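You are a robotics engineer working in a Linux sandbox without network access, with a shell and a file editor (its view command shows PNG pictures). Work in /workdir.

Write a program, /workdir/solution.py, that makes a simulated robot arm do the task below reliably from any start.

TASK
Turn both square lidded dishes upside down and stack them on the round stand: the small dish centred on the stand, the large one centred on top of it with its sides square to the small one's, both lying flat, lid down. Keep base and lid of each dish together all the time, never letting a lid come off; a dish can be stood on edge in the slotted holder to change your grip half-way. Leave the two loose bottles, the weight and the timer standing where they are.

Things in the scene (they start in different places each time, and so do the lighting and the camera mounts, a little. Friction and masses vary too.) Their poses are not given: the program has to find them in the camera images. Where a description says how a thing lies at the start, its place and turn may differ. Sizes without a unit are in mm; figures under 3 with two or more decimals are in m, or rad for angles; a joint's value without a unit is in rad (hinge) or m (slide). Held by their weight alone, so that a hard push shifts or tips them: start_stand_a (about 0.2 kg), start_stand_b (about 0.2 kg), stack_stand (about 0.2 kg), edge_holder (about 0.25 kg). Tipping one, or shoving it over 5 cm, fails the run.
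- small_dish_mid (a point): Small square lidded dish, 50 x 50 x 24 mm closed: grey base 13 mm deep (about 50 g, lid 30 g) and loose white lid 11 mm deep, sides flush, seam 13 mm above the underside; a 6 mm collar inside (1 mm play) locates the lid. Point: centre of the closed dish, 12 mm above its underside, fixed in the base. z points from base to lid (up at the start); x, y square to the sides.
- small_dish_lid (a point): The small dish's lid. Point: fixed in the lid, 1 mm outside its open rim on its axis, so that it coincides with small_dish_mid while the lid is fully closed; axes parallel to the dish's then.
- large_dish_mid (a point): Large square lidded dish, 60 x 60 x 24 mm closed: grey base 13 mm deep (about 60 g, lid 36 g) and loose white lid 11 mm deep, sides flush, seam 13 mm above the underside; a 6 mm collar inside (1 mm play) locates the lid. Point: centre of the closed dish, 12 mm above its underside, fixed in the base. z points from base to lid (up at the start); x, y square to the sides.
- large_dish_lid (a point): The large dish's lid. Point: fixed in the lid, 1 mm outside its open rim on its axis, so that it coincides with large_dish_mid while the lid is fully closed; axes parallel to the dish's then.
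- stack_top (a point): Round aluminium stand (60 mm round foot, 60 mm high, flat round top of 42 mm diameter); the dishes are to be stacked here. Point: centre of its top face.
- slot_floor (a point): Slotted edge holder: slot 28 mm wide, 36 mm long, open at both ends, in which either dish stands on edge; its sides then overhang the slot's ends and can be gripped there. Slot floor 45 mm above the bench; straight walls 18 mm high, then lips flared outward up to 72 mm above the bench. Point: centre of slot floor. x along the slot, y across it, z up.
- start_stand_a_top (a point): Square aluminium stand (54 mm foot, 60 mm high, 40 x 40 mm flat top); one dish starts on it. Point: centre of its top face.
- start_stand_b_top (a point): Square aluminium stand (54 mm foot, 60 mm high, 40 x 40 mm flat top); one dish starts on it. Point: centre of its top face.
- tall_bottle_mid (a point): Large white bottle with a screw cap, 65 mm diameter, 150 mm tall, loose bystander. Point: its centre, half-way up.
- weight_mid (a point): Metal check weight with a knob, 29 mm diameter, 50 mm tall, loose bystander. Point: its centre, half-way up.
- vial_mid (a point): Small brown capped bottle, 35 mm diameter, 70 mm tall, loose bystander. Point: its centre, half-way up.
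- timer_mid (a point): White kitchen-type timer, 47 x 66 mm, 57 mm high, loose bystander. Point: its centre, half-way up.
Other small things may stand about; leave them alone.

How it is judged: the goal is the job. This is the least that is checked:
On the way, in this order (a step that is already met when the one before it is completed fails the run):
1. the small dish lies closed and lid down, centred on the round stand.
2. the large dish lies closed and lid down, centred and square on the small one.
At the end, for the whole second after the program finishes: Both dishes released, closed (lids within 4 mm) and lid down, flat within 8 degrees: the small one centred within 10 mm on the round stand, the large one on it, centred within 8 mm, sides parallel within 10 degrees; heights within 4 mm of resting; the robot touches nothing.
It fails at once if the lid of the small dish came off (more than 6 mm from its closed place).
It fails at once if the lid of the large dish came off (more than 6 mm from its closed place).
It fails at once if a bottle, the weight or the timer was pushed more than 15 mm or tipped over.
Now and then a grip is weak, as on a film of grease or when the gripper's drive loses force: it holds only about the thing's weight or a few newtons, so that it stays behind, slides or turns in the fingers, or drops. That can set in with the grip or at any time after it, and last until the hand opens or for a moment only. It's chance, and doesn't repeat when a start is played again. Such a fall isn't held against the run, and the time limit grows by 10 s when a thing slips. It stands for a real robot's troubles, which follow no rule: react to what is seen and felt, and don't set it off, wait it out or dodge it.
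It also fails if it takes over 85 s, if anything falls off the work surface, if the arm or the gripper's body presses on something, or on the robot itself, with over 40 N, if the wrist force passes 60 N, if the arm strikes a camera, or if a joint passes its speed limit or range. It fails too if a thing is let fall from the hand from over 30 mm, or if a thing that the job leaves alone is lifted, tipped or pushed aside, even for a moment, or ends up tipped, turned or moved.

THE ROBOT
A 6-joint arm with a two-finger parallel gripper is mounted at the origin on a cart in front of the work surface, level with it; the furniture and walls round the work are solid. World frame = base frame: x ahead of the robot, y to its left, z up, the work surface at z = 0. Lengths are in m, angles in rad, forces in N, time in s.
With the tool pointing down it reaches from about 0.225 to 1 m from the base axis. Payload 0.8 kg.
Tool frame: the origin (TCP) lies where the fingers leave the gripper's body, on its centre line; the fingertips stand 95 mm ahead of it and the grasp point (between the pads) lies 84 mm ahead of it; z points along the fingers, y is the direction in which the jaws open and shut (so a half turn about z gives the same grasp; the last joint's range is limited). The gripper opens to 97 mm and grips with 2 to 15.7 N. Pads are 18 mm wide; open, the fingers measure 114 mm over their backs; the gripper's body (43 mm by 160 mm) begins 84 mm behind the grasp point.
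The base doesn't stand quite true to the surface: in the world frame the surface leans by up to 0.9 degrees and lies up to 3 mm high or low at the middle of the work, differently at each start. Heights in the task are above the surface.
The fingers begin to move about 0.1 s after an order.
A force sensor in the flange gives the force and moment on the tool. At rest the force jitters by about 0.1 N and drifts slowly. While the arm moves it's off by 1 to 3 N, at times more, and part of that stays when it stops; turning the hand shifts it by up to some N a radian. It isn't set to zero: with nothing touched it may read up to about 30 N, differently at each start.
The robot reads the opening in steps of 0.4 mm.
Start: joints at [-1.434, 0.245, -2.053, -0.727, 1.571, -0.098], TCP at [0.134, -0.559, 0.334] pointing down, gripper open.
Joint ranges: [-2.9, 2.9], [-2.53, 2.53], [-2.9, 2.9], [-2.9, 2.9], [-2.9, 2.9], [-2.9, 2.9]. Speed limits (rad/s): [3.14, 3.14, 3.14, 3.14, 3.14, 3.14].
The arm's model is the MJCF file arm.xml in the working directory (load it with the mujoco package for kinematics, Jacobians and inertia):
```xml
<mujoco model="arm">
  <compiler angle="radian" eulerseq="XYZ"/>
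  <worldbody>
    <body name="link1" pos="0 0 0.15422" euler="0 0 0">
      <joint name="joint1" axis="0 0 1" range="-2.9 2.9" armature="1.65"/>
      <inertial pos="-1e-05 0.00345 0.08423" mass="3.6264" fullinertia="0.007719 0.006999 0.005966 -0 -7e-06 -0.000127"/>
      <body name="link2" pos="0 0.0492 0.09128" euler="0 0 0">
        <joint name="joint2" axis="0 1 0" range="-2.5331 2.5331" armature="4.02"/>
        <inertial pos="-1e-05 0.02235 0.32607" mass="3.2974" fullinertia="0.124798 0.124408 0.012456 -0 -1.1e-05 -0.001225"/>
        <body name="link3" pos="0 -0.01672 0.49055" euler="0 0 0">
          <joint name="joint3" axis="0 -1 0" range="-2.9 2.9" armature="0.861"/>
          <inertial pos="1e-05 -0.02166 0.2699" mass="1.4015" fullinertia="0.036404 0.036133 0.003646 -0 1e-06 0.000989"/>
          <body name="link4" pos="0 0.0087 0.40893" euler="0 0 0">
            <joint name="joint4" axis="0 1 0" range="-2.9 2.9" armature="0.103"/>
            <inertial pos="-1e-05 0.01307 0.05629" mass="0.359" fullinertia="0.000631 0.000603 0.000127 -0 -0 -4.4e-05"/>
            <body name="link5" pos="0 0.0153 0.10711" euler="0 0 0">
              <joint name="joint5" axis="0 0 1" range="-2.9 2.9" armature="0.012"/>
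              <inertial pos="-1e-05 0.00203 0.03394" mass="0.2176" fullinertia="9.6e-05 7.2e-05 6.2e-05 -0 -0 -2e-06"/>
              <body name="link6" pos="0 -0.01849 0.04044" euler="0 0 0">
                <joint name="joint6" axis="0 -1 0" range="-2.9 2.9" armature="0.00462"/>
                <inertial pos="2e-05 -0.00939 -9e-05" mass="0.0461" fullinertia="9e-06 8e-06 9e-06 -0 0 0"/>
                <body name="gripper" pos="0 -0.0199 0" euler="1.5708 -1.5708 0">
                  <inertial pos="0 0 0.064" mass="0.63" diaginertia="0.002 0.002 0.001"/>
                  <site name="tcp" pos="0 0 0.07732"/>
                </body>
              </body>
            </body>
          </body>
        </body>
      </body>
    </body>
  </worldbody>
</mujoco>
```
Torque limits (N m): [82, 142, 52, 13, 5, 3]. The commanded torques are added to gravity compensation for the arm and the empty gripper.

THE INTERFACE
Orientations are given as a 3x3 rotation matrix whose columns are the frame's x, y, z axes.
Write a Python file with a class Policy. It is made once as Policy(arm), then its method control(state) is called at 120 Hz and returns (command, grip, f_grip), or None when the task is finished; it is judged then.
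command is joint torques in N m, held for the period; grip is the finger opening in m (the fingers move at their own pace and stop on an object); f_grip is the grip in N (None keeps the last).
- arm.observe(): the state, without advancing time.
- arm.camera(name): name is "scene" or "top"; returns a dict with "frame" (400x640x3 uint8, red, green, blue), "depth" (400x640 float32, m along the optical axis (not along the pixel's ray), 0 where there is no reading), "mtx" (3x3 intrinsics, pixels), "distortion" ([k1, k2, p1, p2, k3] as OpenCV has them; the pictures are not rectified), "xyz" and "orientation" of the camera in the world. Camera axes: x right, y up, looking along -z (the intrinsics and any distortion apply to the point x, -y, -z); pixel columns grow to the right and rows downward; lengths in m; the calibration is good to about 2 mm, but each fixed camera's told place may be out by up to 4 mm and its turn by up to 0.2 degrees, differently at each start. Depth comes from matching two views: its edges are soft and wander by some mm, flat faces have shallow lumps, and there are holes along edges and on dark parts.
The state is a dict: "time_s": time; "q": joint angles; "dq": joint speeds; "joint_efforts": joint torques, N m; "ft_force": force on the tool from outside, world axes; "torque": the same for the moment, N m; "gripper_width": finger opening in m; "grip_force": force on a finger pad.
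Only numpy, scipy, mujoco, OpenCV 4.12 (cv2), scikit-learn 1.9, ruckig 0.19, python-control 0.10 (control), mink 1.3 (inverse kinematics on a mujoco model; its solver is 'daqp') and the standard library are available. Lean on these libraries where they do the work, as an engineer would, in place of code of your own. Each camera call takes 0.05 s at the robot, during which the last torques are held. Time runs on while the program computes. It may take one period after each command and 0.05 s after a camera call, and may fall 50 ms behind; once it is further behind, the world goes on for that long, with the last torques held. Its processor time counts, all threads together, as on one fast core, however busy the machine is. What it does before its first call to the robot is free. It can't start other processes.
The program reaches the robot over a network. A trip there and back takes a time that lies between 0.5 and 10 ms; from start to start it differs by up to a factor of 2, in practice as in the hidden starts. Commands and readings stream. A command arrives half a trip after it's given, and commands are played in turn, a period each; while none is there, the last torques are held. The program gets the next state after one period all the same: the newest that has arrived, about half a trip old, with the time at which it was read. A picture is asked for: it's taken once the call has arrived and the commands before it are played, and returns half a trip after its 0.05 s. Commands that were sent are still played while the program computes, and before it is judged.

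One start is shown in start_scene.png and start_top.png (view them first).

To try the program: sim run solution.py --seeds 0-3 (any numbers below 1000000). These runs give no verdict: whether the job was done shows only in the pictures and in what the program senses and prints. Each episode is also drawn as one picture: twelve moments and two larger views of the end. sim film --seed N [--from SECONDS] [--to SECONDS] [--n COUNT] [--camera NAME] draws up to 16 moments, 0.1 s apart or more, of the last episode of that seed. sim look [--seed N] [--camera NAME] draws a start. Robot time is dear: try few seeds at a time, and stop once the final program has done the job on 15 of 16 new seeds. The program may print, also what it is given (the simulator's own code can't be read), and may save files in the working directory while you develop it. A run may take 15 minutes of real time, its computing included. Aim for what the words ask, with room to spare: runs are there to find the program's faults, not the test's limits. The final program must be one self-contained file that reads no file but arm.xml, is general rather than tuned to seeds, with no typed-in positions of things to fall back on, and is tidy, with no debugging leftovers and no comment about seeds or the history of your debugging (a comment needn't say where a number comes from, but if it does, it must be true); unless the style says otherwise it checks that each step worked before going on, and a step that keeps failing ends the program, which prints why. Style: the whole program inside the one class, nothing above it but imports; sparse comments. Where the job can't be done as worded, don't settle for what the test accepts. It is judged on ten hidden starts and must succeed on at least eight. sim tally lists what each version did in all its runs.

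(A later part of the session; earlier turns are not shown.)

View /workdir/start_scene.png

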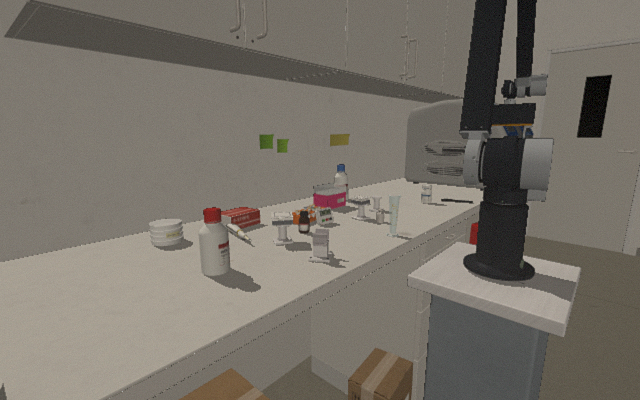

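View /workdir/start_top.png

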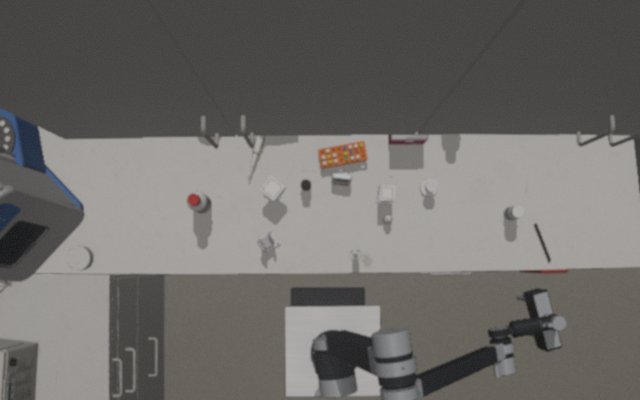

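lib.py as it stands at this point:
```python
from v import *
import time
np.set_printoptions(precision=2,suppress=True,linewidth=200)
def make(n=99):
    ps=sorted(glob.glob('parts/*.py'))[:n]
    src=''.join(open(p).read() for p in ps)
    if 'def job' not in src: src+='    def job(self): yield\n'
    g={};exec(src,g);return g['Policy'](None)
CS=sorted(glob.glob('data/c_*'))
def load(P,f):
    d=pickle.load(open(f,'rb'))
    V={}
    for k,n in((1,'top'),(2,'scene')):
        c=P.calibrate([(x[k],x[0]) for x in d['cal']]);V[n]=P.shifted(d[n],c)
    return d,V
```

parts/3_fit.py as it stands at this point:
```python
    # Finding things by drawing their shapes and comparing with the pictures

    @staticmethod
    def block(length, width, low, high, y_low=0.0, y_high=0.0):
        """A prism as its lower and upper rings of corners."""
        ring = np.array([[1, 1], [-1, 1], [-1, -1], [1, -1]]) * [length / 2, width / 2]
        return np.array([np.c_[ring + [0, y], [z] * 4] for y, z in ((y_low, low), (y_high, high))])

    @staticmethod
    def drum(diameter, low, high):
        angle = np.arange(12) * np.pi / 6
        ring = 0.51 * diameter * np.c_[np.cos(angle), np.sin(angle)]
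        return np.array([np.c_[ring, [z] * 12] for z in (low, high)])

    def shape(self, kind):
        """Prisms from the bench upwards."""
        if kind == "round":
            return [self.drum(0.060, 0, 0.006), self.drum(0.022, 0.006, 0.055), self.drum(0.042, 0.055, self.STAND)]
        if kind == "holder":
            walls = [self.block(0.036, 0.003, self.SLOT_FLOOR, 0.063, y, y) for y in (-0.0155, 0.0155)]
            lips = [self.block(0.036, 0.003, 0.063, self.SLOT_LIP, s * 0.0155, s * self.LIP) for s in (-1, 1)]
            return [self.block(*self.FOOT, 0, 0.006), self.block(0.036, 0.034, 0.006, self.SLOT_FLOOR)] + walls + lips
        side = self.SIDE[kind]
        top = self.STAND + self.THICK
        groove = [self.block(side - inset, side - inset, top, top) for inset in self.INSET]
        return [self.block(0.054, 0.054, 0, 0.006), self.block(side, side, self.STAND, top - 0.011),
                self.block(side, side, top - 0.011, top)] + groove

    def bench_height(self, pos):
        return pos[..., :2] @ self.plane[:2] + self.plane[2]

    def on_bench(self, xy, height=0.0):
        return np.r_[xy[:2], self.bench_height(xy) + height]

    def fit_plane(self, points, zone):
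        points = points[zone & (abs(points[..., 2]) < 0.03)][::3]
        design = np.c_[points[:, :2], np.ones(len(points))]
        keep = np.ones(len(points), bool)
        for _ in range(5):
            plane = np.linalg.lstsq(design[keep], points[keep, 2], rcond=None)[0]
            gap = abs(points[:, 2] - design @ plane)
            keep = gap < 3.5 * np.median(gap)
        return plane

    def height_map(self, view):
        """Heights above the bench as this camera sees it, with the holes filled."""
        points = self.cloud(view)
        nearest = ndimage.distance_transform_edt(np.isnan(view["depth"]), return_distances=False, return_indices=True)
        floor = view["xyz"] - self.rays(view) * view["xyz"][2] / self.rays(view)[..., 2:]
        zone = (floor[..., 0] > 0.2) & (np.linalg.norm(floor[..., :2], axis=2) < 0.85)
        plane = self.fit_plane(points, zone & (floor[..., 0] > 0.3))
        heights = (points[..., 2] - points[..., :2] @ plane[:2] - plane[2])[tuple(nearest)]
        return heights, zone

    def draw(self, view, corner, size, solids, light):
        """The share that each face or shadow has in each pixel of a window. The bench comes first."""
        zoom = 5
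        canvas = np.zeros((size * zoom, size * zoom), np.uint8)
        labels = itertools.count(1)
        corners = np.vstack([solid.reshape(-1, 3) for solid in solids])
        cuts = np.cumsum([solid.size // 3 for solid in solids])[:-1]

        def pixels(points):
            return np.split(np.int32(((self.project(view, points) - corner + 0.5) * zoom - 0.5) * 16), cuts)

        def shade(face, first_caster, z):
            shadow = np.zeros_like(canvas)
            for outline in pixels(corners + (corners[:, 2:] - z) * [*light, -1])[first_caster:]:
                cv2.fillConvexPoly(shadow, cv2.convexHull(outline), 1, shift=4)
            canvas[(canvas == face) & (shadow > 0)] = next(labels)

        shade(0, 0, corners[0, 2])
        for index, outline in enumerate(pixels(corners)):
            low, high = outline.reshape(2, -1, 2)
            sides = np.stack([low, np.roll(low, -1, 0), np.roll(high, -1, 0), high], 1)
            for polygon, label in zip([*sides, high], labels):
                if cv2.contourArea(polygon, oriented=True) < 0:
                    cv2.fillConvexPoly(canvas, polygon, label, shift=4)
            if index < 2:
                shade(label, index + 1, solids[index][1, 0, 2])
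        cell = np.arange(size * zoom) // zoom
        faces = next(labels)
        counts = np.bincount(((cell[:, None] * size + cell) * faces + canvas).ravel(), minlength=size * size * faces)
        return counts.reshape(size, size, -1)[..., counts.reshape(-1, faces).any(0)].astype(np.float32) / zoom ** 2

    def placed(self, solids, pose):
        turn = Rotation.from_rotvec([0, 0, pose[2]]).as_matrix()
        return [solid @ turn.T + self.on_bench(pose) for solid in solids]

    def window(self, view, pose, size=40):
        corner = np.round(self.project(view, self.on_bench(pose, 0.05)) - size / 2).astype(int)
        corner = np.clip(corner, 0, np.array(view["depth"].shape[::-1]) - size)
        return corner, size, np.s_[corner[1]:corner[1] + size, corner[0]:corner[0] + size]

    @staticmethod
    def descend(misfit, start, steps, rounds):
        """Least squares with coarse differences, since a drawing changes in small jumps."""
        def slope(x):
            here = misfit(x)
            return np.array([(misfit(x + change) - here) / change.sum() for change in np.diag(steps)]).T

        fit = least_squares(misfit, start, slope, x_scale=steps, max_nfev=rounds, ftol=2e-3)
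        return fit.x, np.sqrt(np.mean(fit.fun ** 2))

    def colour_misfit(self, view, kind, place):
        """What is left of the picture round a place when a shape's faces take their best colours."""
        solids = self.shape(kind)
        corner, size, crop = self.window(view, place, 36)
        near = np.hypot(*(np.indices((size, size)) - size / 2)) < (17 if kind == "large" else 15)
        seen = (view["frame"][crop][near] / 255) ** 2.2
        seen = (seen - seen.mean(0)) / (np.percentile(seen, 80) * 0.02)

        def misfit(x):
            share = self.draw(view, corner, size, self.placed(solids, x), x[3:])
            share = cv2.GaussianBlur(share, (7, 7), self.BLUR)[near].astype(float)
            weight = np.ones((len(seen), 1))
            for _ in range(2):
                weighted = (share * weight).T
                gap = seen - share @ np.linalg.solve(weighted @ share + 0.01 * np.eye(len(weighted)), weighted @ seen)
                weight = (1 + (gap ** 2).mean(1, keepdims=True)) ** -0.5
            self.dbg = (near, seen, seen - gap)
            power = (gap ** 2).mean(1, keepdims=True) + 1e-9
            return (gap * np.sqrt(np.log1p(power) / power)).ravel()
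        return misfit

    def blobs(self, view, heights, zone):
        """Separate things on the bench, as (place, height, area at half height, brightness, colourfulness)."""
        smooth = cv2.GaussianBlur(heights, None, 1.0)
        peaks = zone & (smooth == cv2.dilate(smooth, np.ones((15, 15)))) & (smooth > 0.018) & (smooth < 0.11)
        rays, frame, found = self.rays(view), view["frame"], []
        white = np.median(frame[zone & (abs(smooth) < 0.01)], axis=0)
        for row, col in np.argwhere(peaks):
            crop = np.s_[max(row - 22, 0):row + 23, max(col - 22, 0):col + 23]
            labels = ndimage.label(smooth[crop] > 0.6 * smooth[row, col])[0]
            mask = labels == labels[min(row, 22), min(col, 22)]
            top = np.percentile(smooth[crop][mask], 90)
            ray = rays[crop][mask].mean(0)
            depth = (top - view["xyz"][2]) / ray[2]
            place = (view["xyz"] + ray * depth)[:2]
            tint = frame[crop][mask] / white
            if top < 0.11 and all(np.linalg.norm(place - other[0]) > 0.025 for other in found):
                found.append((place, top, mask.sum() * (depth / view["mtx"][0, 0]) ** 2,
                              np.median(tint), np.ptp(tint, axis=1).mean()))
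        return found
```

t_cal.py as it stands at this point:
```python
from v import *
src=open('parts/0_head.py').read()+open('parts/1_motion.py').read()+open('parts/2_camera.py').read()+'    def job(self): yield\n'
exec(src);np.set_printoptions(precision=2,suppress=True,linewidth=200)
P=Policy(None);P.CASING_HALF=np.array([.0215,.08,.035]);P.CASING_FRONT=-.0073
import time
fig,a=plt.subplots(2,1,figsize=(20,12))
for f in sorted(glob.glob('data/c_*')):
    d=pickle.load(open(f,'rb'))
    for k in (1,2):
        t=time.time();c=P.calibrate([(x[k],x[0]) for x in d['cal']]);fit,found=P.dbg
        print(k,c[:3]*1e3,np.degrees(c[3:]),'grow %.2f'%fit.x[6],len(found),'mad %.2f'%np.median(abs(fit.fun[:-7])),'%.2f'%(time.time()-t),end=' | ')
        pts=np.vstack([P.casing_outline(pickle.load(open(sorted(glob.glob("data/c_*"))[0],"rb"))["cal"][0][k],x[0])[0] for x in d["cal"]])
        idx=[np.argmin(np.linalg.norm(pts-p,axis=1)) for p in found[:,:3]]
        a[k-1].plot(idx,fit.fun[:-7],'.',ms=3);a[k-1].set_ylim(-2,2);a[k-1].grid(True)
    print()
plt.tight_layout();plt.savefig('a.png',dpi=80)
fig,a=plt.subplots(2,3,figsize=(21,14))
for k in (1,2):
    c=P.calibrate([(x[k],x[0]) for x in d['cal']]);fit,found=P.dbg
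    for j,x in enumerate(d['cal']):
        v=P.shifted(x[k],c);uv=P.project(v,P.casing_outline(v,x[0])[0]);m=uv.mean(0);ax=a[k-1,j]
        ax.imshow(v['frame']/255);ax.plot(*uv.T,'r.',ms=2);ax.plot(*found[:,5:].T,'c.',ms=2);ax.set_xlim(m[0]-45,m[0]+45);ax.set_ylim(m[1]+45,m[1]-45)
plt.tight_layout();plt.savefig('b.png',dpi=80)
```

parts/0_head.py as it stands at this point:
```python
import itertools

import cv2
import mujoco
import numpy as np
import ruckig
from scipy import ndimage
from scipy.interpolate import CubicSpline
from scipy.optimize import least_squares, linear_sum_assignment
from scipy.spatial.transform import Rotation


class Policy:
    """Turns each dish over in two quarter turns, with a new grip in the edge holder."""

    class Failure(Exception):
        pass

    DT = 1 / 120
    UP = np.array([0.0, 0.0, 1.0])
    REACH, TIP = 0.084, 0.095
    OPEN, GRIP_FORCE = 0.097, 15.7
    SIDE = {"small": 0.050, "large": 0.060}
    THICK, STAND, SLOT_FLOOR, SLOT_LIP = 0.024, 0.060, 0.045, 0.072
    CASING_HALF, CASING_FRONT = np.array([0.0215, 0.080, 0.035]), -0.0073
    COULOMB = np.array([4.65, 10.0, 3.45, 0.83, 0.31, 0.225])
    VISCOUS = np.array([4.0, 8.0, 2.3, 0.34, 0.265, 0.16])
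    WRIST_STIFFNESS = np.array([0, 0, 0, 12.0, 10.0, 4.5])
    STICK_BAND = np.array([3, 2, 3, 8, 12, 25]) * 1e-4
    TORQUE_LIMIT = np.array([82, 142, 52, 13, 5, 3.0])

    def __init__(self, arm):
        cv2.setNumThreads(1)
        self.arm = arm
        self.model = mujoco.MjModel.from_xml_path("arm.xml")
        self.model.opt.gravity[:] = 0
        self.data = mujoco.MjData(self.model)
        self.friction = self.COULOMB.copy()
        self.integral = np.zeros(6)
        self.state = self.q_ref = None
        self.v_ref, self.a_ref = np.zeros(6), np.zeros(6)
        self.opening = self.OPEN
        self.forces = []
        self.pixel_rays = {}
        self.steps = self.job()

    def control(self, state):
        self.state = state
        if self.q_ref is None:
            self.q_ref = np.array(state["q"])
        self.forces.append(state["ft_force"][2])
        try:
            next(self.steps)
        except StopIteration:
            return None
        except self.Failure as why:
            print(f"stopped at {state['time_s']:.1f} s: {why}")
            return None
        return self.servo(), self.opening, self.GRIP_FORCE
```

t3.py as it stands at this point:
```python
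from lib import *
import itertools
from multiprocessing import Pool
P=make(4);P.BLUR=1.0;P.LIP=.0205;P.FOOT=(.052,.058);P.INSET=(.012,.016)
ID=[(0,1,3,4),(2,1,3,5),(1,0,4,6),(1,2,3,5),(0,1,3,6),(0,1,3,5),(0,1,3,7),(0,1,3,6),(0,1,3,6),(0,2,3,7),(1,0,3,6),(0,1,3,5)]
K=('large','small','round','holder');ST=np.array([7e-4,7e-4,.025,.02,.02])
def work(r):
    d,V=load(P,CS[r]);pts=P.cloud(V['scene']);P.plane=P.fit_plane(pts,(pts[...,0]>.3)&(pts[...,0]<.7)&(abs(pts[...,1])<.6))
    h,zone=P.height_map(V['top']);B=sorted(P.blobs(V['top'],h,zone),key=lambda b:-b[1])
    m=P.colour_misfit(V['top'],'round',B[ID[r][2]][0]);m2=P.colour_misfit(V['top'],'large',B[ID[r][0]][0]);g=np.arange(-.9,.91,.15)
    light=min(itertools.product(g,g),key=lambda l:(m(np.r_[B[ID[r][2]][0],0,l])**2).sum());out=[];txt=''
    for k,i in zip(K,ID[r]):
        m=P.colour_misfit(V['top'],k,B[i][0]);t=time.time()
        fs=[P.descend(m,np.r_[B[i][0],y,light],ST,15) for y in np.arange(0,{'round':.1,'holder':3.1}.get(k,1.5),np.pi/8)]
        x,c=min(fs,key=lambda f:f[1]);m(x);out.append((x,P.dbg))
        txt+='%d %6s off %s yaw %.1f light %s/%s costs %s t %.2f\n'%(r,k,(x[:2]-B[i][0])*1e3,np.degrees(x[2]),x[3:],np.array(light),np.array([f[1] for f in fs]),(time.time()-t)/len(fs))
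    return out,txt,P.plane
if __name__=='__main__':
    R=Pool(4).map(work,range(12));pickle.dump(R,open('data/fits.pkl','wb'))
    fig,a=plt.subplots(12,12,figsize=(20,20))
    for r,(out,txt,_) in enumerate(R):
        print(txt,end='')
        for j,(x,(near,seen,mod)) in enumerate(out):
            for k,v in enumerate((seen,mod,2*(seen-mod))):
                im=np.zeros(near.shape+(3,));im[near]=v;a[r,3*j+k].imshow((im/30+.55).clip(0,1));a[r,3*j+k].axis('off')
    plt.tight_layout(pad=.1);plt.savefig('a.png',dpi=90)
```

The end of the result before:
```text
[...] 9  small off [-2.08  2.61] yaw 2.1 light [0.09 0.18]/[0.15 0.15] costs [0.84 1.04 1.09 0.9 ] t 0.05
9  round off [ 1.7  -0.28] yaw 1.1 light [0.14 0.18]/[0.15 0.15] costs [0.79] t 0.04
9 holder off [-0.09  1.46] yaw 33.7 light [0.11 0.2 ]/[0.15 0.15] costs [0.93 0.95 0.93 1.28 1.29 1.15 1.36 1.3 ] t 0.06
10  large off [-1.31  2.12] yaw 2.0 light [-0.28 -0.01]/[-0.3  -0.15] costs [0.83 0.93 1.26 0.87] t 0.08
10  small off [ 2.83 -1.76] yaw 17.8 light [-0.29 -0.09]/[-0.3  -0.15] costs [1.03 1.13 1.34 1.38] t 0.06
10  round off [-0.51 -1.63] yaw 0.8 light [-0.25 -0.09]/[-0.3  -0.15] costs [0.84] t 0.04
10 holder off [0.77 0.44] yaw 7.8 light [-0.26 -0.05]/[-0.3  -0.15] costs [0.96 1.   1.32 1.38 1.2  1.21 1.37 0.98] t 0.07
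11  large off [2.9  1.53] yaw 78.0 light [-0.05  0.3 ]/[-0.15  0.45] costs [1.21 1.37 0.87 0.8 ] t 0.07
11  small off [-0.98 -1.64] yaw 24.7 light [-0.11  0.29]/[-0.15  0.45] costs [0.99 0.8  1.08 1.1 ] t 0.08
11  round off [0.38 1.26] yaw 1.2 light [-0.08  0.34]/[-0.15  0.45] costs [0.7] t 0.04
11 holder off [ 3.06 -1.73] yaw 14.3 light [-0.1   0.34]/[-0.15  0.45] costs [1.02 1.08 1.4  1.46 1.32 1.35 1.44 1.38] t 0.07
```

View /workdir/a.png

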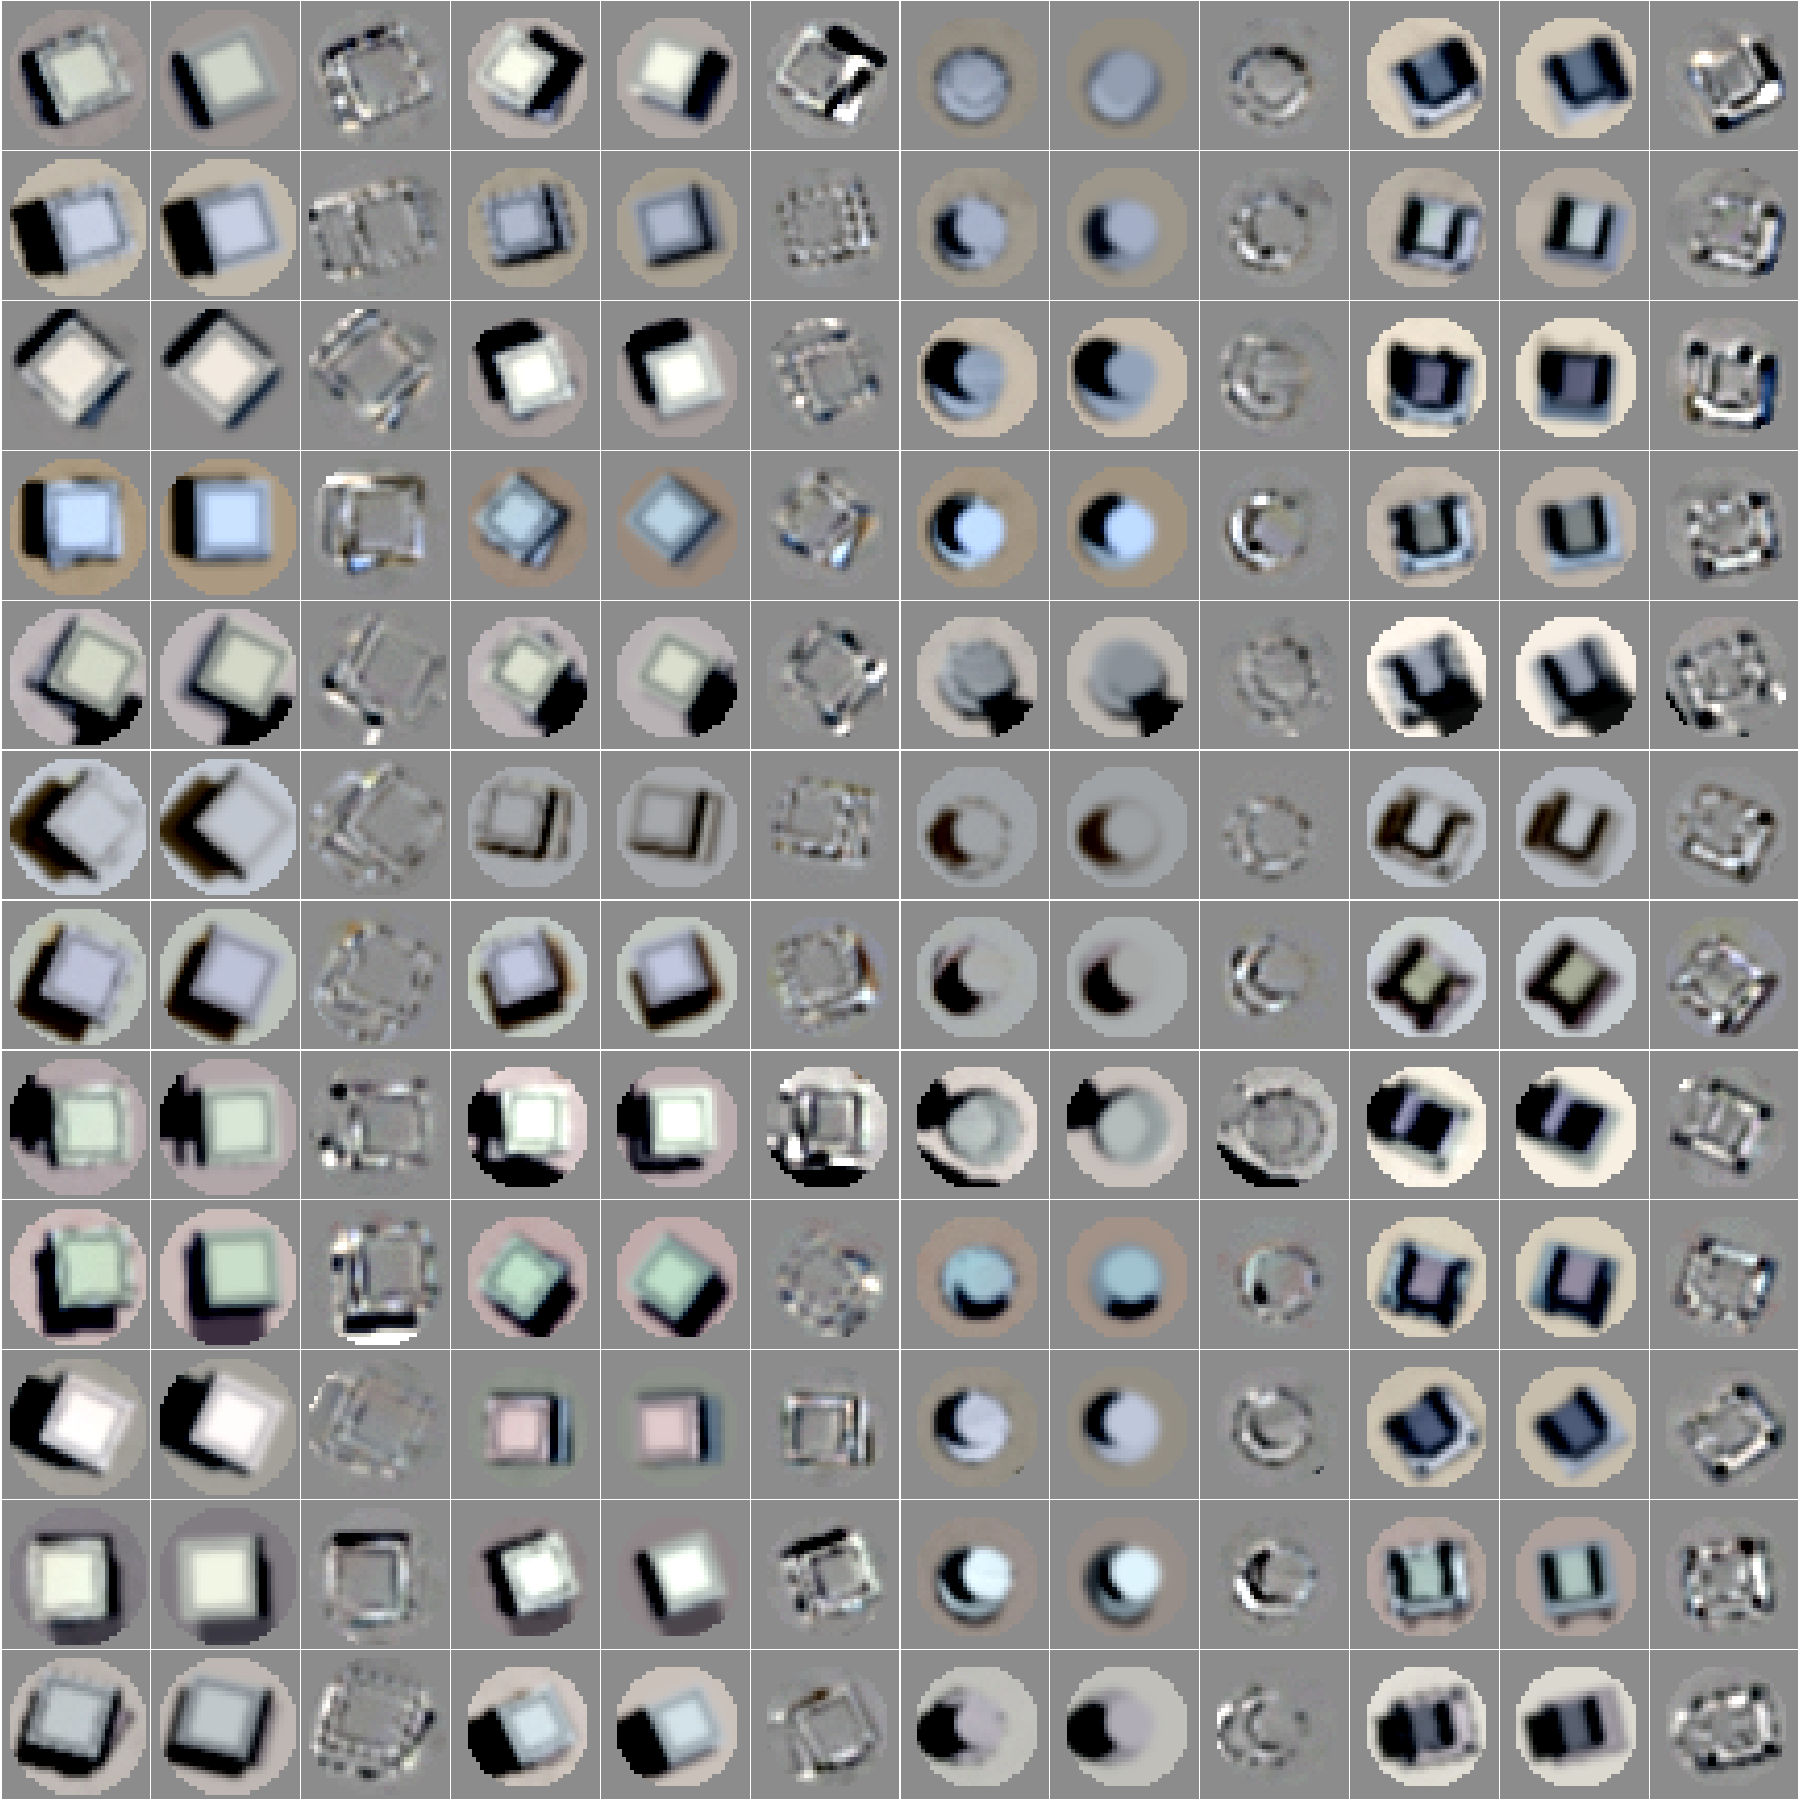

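```bash
cd /workdir; python - <<'E'
s=open('parts/3_fit.py').read()
a=s.index("    def shape");b=s.index("    def bench_height")
s=s[:a]+'''    def shape(self, kind):
        """Prisms from the bench upwards."""
        T = self.T
        if kind == "round":
            return [self.drum(0.060, 0, T['rf']), self.drum(0.060 - T['rr'], T['rf'], T['rf']), self.drum(T['post'], T['rf'], 0.055),
                    self.drum(0.042, 0.055, self.STAND), self.drum(0.042 - T['rr2'], self.STAND, self.STAND)]
        if kind == "holder":
            w = T['w']; c = 0.014 + w / 2
            walls = [self.block(0.036, w, self.SLOT_FLOOR, 0.063, y, y) for y in (-c, c)]
            lips = [self.block(0.036, w, 0.063, self.SLOT_LIP, s * c, s * T['lip']) for s in (-1, 1)]
            screws = [self.block(T['ss'], T['ss'], T['fh'], T['fh']) + [x * T['sx'], y * T['sy'], 0] for x in (-1, 1) for y in (-1, 1)]
            return [self.block(T['fx'], T['fy'], 0, T['fh']), self.block(T['fx'] - T['fr'], T['fy'] - T['fr'], T['fh'], T['fh']), *screws, self.block(T['px'], T['py'], T['fh'], self.SLOT_FLOOR)] + walls + lips
        side = self.SIDE[kind]
        top = self.STAND + self.THICK
        groove = [self.block(side - inset, side - inset, top, top) for inset in (T['g0'], T['g1'], T['g2'])]
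        return [self.block(0.054, 0.054, 0, 0.006), self.block(0.054 - T['fr'], 0.054 - T['fr'], 0.006, 0.006), self.drum(T['post'], 0.006, self.STAND),
                self.block(side, side, self.STAND, top - 0.011), self.block(side, side, top - 0.011, top)] + groove

'''+s[b:]
s=s.replace('''            if index < 2:
                shade(label, index + 1, solids[index][1, 0, 2])''','''            if index == 1 or 0.043 < solids[index][1, 0, 2] - corners[0, 2] < 0.047:
                shade(label, index + 1, solids[index][1, 0, 2])''')
s=s.replace('''        turn = Rotation.from_rotvec([0, 0, pose[2]]).as_matrix()
        return [solid @ turn.T + self.on_bench(pose) for solid in solids]''','''        """A pose is x, y, turn, the light's two slopes and, under a dish, the extra turn of the stand's foot."""
        turn, foot = Rotation.from_rotvec([[0, 0, pose[2]], [0, 0, pose[2] + sum(pose[5:])]]).as_matrix()
        origin = self.on_bench(pose)
        return [solid @ (foot if index < 2 else turn).T + origin for index, solid in enumerate(solids)]''')
s=s.replace("self.placed(solids, x), x[3:])","self.placed(solids, x), x[3:5])")
a=s.index("    @staticmethod\n    def descend");b=s.index("    def colour_misfit")
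s=s[:a]+'''    def descend(self, misfit, start, rounds):
        """Least squares with coarse differences, since a drawing changes in small jumps."""
        steps = self.POSE_STEP[:len(start)]

        def slope(x):
            here = misfit(x)
            return np.array([(misfit(x + change) - here) / change.sum() for change in np.diag(steps)]).T

        fit = least_squares(lambda x: misfit(start + x), 0 * start, lambda x: slope(start + x), x_scale=3 * steps, max_nfev=rounds, ftol=2e-3)
        return start + fit.x, np.mean(fit.fun ** 2)

    def polish(self, misfit, start, evaluations):
        simplex = np.vstack([start, start + 2 * np.diag(self.POSE_STEP[:len(start)])])
        fit = minimize(lambda x: np.mean(misfit(x) ** 2), start, method="Nelder-Mead",
                       options={"initial_simplex": simplex, "maxfev": evaluations})
        return fit.x, fit.fun

'''+s[b:]
s=s.replace("self.BLUR","self.T['blur'] * 100")
open('parts/3_fit.py','w').write(s)
s=open('parts/0_head.py').read()
s=s.replace("linear_sum_assignment","linear_sum_assignment, minimize").replace("    COULOMB =","    POSE_STEP = np.array([7e-4, 7e-4, 0.025, 0.025, 0.025, 0.06])\n    COULOMB =")
open('parts/0_head.py','w').write(s)
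E
cat > t4.py <<'E'
from lib import *
from multiprocessing import Pool
P=make(4);K=('large','small','round','holder')
T=dict(rf=.006,rr=.003,rr2=.003,post=.022,w=.003,lip=.0205,ss=.004,fh=.006,sx=.021,sy=.024,fx=.054,fy=.06,fr=.003,px=.036,py=.034,g0=.003,g1=.012,g2=.016,blur=.009)
P.T=T;R=pickle.load(open('data/fits.pkl','rb'));VS=[load(P,f)[1] for f in CS]
X0=[[np.r_[x,0] if j<2 else x for j,(x,_) in enumerate(r[0])] for r in R];X=[list(x) for x in X0]
def refit(a):
    r,T,X=a;P.T=T;P.plane=R[r][2];o=[]
    for j,k in enumerate(K):
        m=P.colour_misfit(VS[r]['top'],k,X0[r][j]);x,c=P.polish(m,P.descend(m,X[r][j],8)[0],200);m(x);o.append((x,c,P.dbg))
    return o
def cost(a):
    T,X=a;P.T=T;c=0
    for r in range(12):
        P.plane=R[r][2]
        for j,k in enumerate(K):c+=np.mean(P.colour_misfit(VS[r]['top'],k,X0[r][j])(X[r][j])**2)
    return c/48
if __name__=='__main__':
  with Pool(4) as pool:
    for it in range(6):
        O=pool.map(refit,[(r,T,X) for r in range(12)]);X=[[o[0] for o in r] for r in O];print(np.array([[o[1] for o in r] for r in O]).mean(0))
        if it==5:break
        for k in T:
            Ts=[dict(T,**{k:max(T[k]+d,5e-4)}) for d in(-.002,-.001,-.0005,0,.0005,.001,.002)];T=Ts[np.argmin(pool.map(cost,[(t,X) for t in Ts]))]
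        print({k:round(v*1e3,1) for k,v in T.items()})
  pickle.dump((T,X),open('data/fits2.pkl','wb'))
  fig,a=plt.subplots(12,12,figsize=(20,20))
  for r in range(12):
        print(r,*[(X[r][j]-X0[r][j])[:3]*[1e3,1e3,57] for j in range(4)],np.degrees([X[r][0][5],X[r][1][5]]))
        for j,(x,c,(near,seen,mod)) in enumerate(O[r]):
            for k,v in enumerate((seen,mod,2*(seen-mod))):
                im=np.zeros(near.shape+(3,));im[near]=v;a[r,3*j+k].imshow((im/30+.55).clip(0,1));a[r,3*j+k].axis('off')
  plt.tight_layout(pad=.1);plt.savefig('a.png',dpi=75)
E
time OMP_NUM_THREADS=1 python t4.py
```

View /workdir/a.png

```text
[0.48 0.76 0.49 0.65]
{'rf': 6.0, 'rr': 2.0, 'rr2': 1.0, 'post': 24.0, 'w': 4.0, 'lip': 20.5, 'ss': 6.0, 'fh': 6.0, 'sx': 21.5, 'sy': 23.5, 'fx': 54.0, 'fy': 62.0, 'fr': 3.0, 'px': 35.0, 'py': 32.0, 'g0': 3.0, 'g1': 12.0, 'g2': 16.0, 'blur': 9.5}
[0.48 0.75 0.47 0.54]
{'rf': 6.0, 'rr': 2.0, 'rr2': 1.0, 'post': 24.0, 'w': 4.0, 'lip': 20.5, 'ss': 6.0, 'fh': 6.0, 'sx': 21.5, 'sy': 23.5, 'fx': 54.0, 'fy': 62.0, 'fr': 3.0, 'px': 35.0, 'py': 30.0, 'g0': 3.0, 'g1': 12.0, 'g2': 16.0, 'blur': 9.5}
[0.47 0.75 0.47 0.53]
{'rf': 6.0, 'rr': 2.0, 'rr2': 1.0, 'post': 25.0, 'w': 4.0, 'lip': 20.5, 'ss': 6.0, 'fh': 6.0, 'sx': 21.5, 'sy': 23.5, 'fx': 54.0, 'fy': 62.0, 'fr': 3.0, 'px': 35.0, 'py': 29.0, 'g0': 3.0, 'g1': 12.0, 'g2': 16.0, 'blur': 9.5}
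[0.47 0.74 0.47 0.53]
{'rf': 6.0, 'rr': 2.0, 'rr2': 1.0, 'post': 25.0, 'w': 4.0, 'lip': 20.5, 'ss': 6.0, 'fh': 6.0, 'sx': 21.5, 'sy': 23.5, 'fx': 54.0, 'fy': 62.0, 'fr': 3.0, 'px': 35.0, 'py': 29.0, 'g0': 3.0, 'g1': 12.0, 'g2': 16.0, 'blur': 9.5}
[0.47 0.74 0.47 0.53]
{'rf': 6.0, 'rr': 2.0, 'rr2': 1.0, 'post': 25.0, 'w': 4.0, 'lip': 20.5, 'ss': 6.0, 'fh': 6.0, 'sx': 21.5, 'sy': 23.5, 'fx': 54.0, 'fy': 62.0, 'fr': 3.0, 'px': 35.0, 'py': 29.0, 'g0': 3.0, 'g1': 12.0, 'g2': 16.0, 'blur': 9.5}
[0.47 0.74 0.46 0.53]
0 [-0.86 -0.48  0.4 ] [ 1.48 -0.7  -1.09] [-0.9   1.56  4.9 ] [-2.37 -2.04  3.84] [-5.81 -1.82]
1 [ 0.29 -1.54  0.38] [-0.49 -0.22 -1.53] [0.54 0.03 2.56] [-2.05 -3.57 -0.59] [0.8  0.26]
2 [ 0.7   0.33 -1.14] [ 0.24 -0.46 -1.  ] [0.5  0.04 2.53] [-1.82 -3.73 -1.09] [11.96 13.66]
3 [ 0.44 -0.68 -0.95] [0.26 0.57 1.37] [ 0.2  -1.22 -2.91] [-1.1  -1.36  1.31] [21.83 18.89]
4 [-0.4  -0.13 -0.24] [-0.16 -0.87 -4.03] [-0.52 -0.56  0.26] [-0.13  0.54 -0.7 ] [-13.44  -2.53]
5 [ 0.03 -0.62  0.14] [ 0.05 -0.53 -1.4 ] [-0.62  0.91  2.16] [-0.93 -0.44 -1.41] [9.59 7.93]
6 [-0.06 -0.15  0.12] [ 0.01  0.39 -0.53] [-0.08  0.05  0.17] [-2.34 -0.83 -0.38] [1.07 5.19]
7 [ 0.9  -2.06  0.92] [-0.45 -1.22  0.55] [-0.46  0.14  1.9 ] [-0.9  -0.8   1.73] [-18.24  -4.73]
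8 [ 0.42 -3.27  1.18] [-0.09  0.28  0.28] [-0.74 -1.02  0.4 ] [-1.46 -1.48 -0.65] [8.14 8.39]
9 [ 0.13 -0.9   0.04] [ 0.29 -0.5  -2.75] [ 1.18 -0.95  2.28] [-0.27 -1.18 -0.37] [6.01 0.44]
10 [-0.85  0.57  0.48] [-1.09 -2.5   0.38] [ 0.05 -0.04 -0.2 ] [-1.25  0.23  0.21] [ 1.79 -2.02]
11 [ 0.55 -0.9  -0.59] [-0.93  0.25  0.  ] [ 0.47 -3.1   7.83] [-2.   -0.4  -0.68] [  0.55 -10.4 ]

real	0m35.751s
user	1m45.689s
sys	0m0.877s
```

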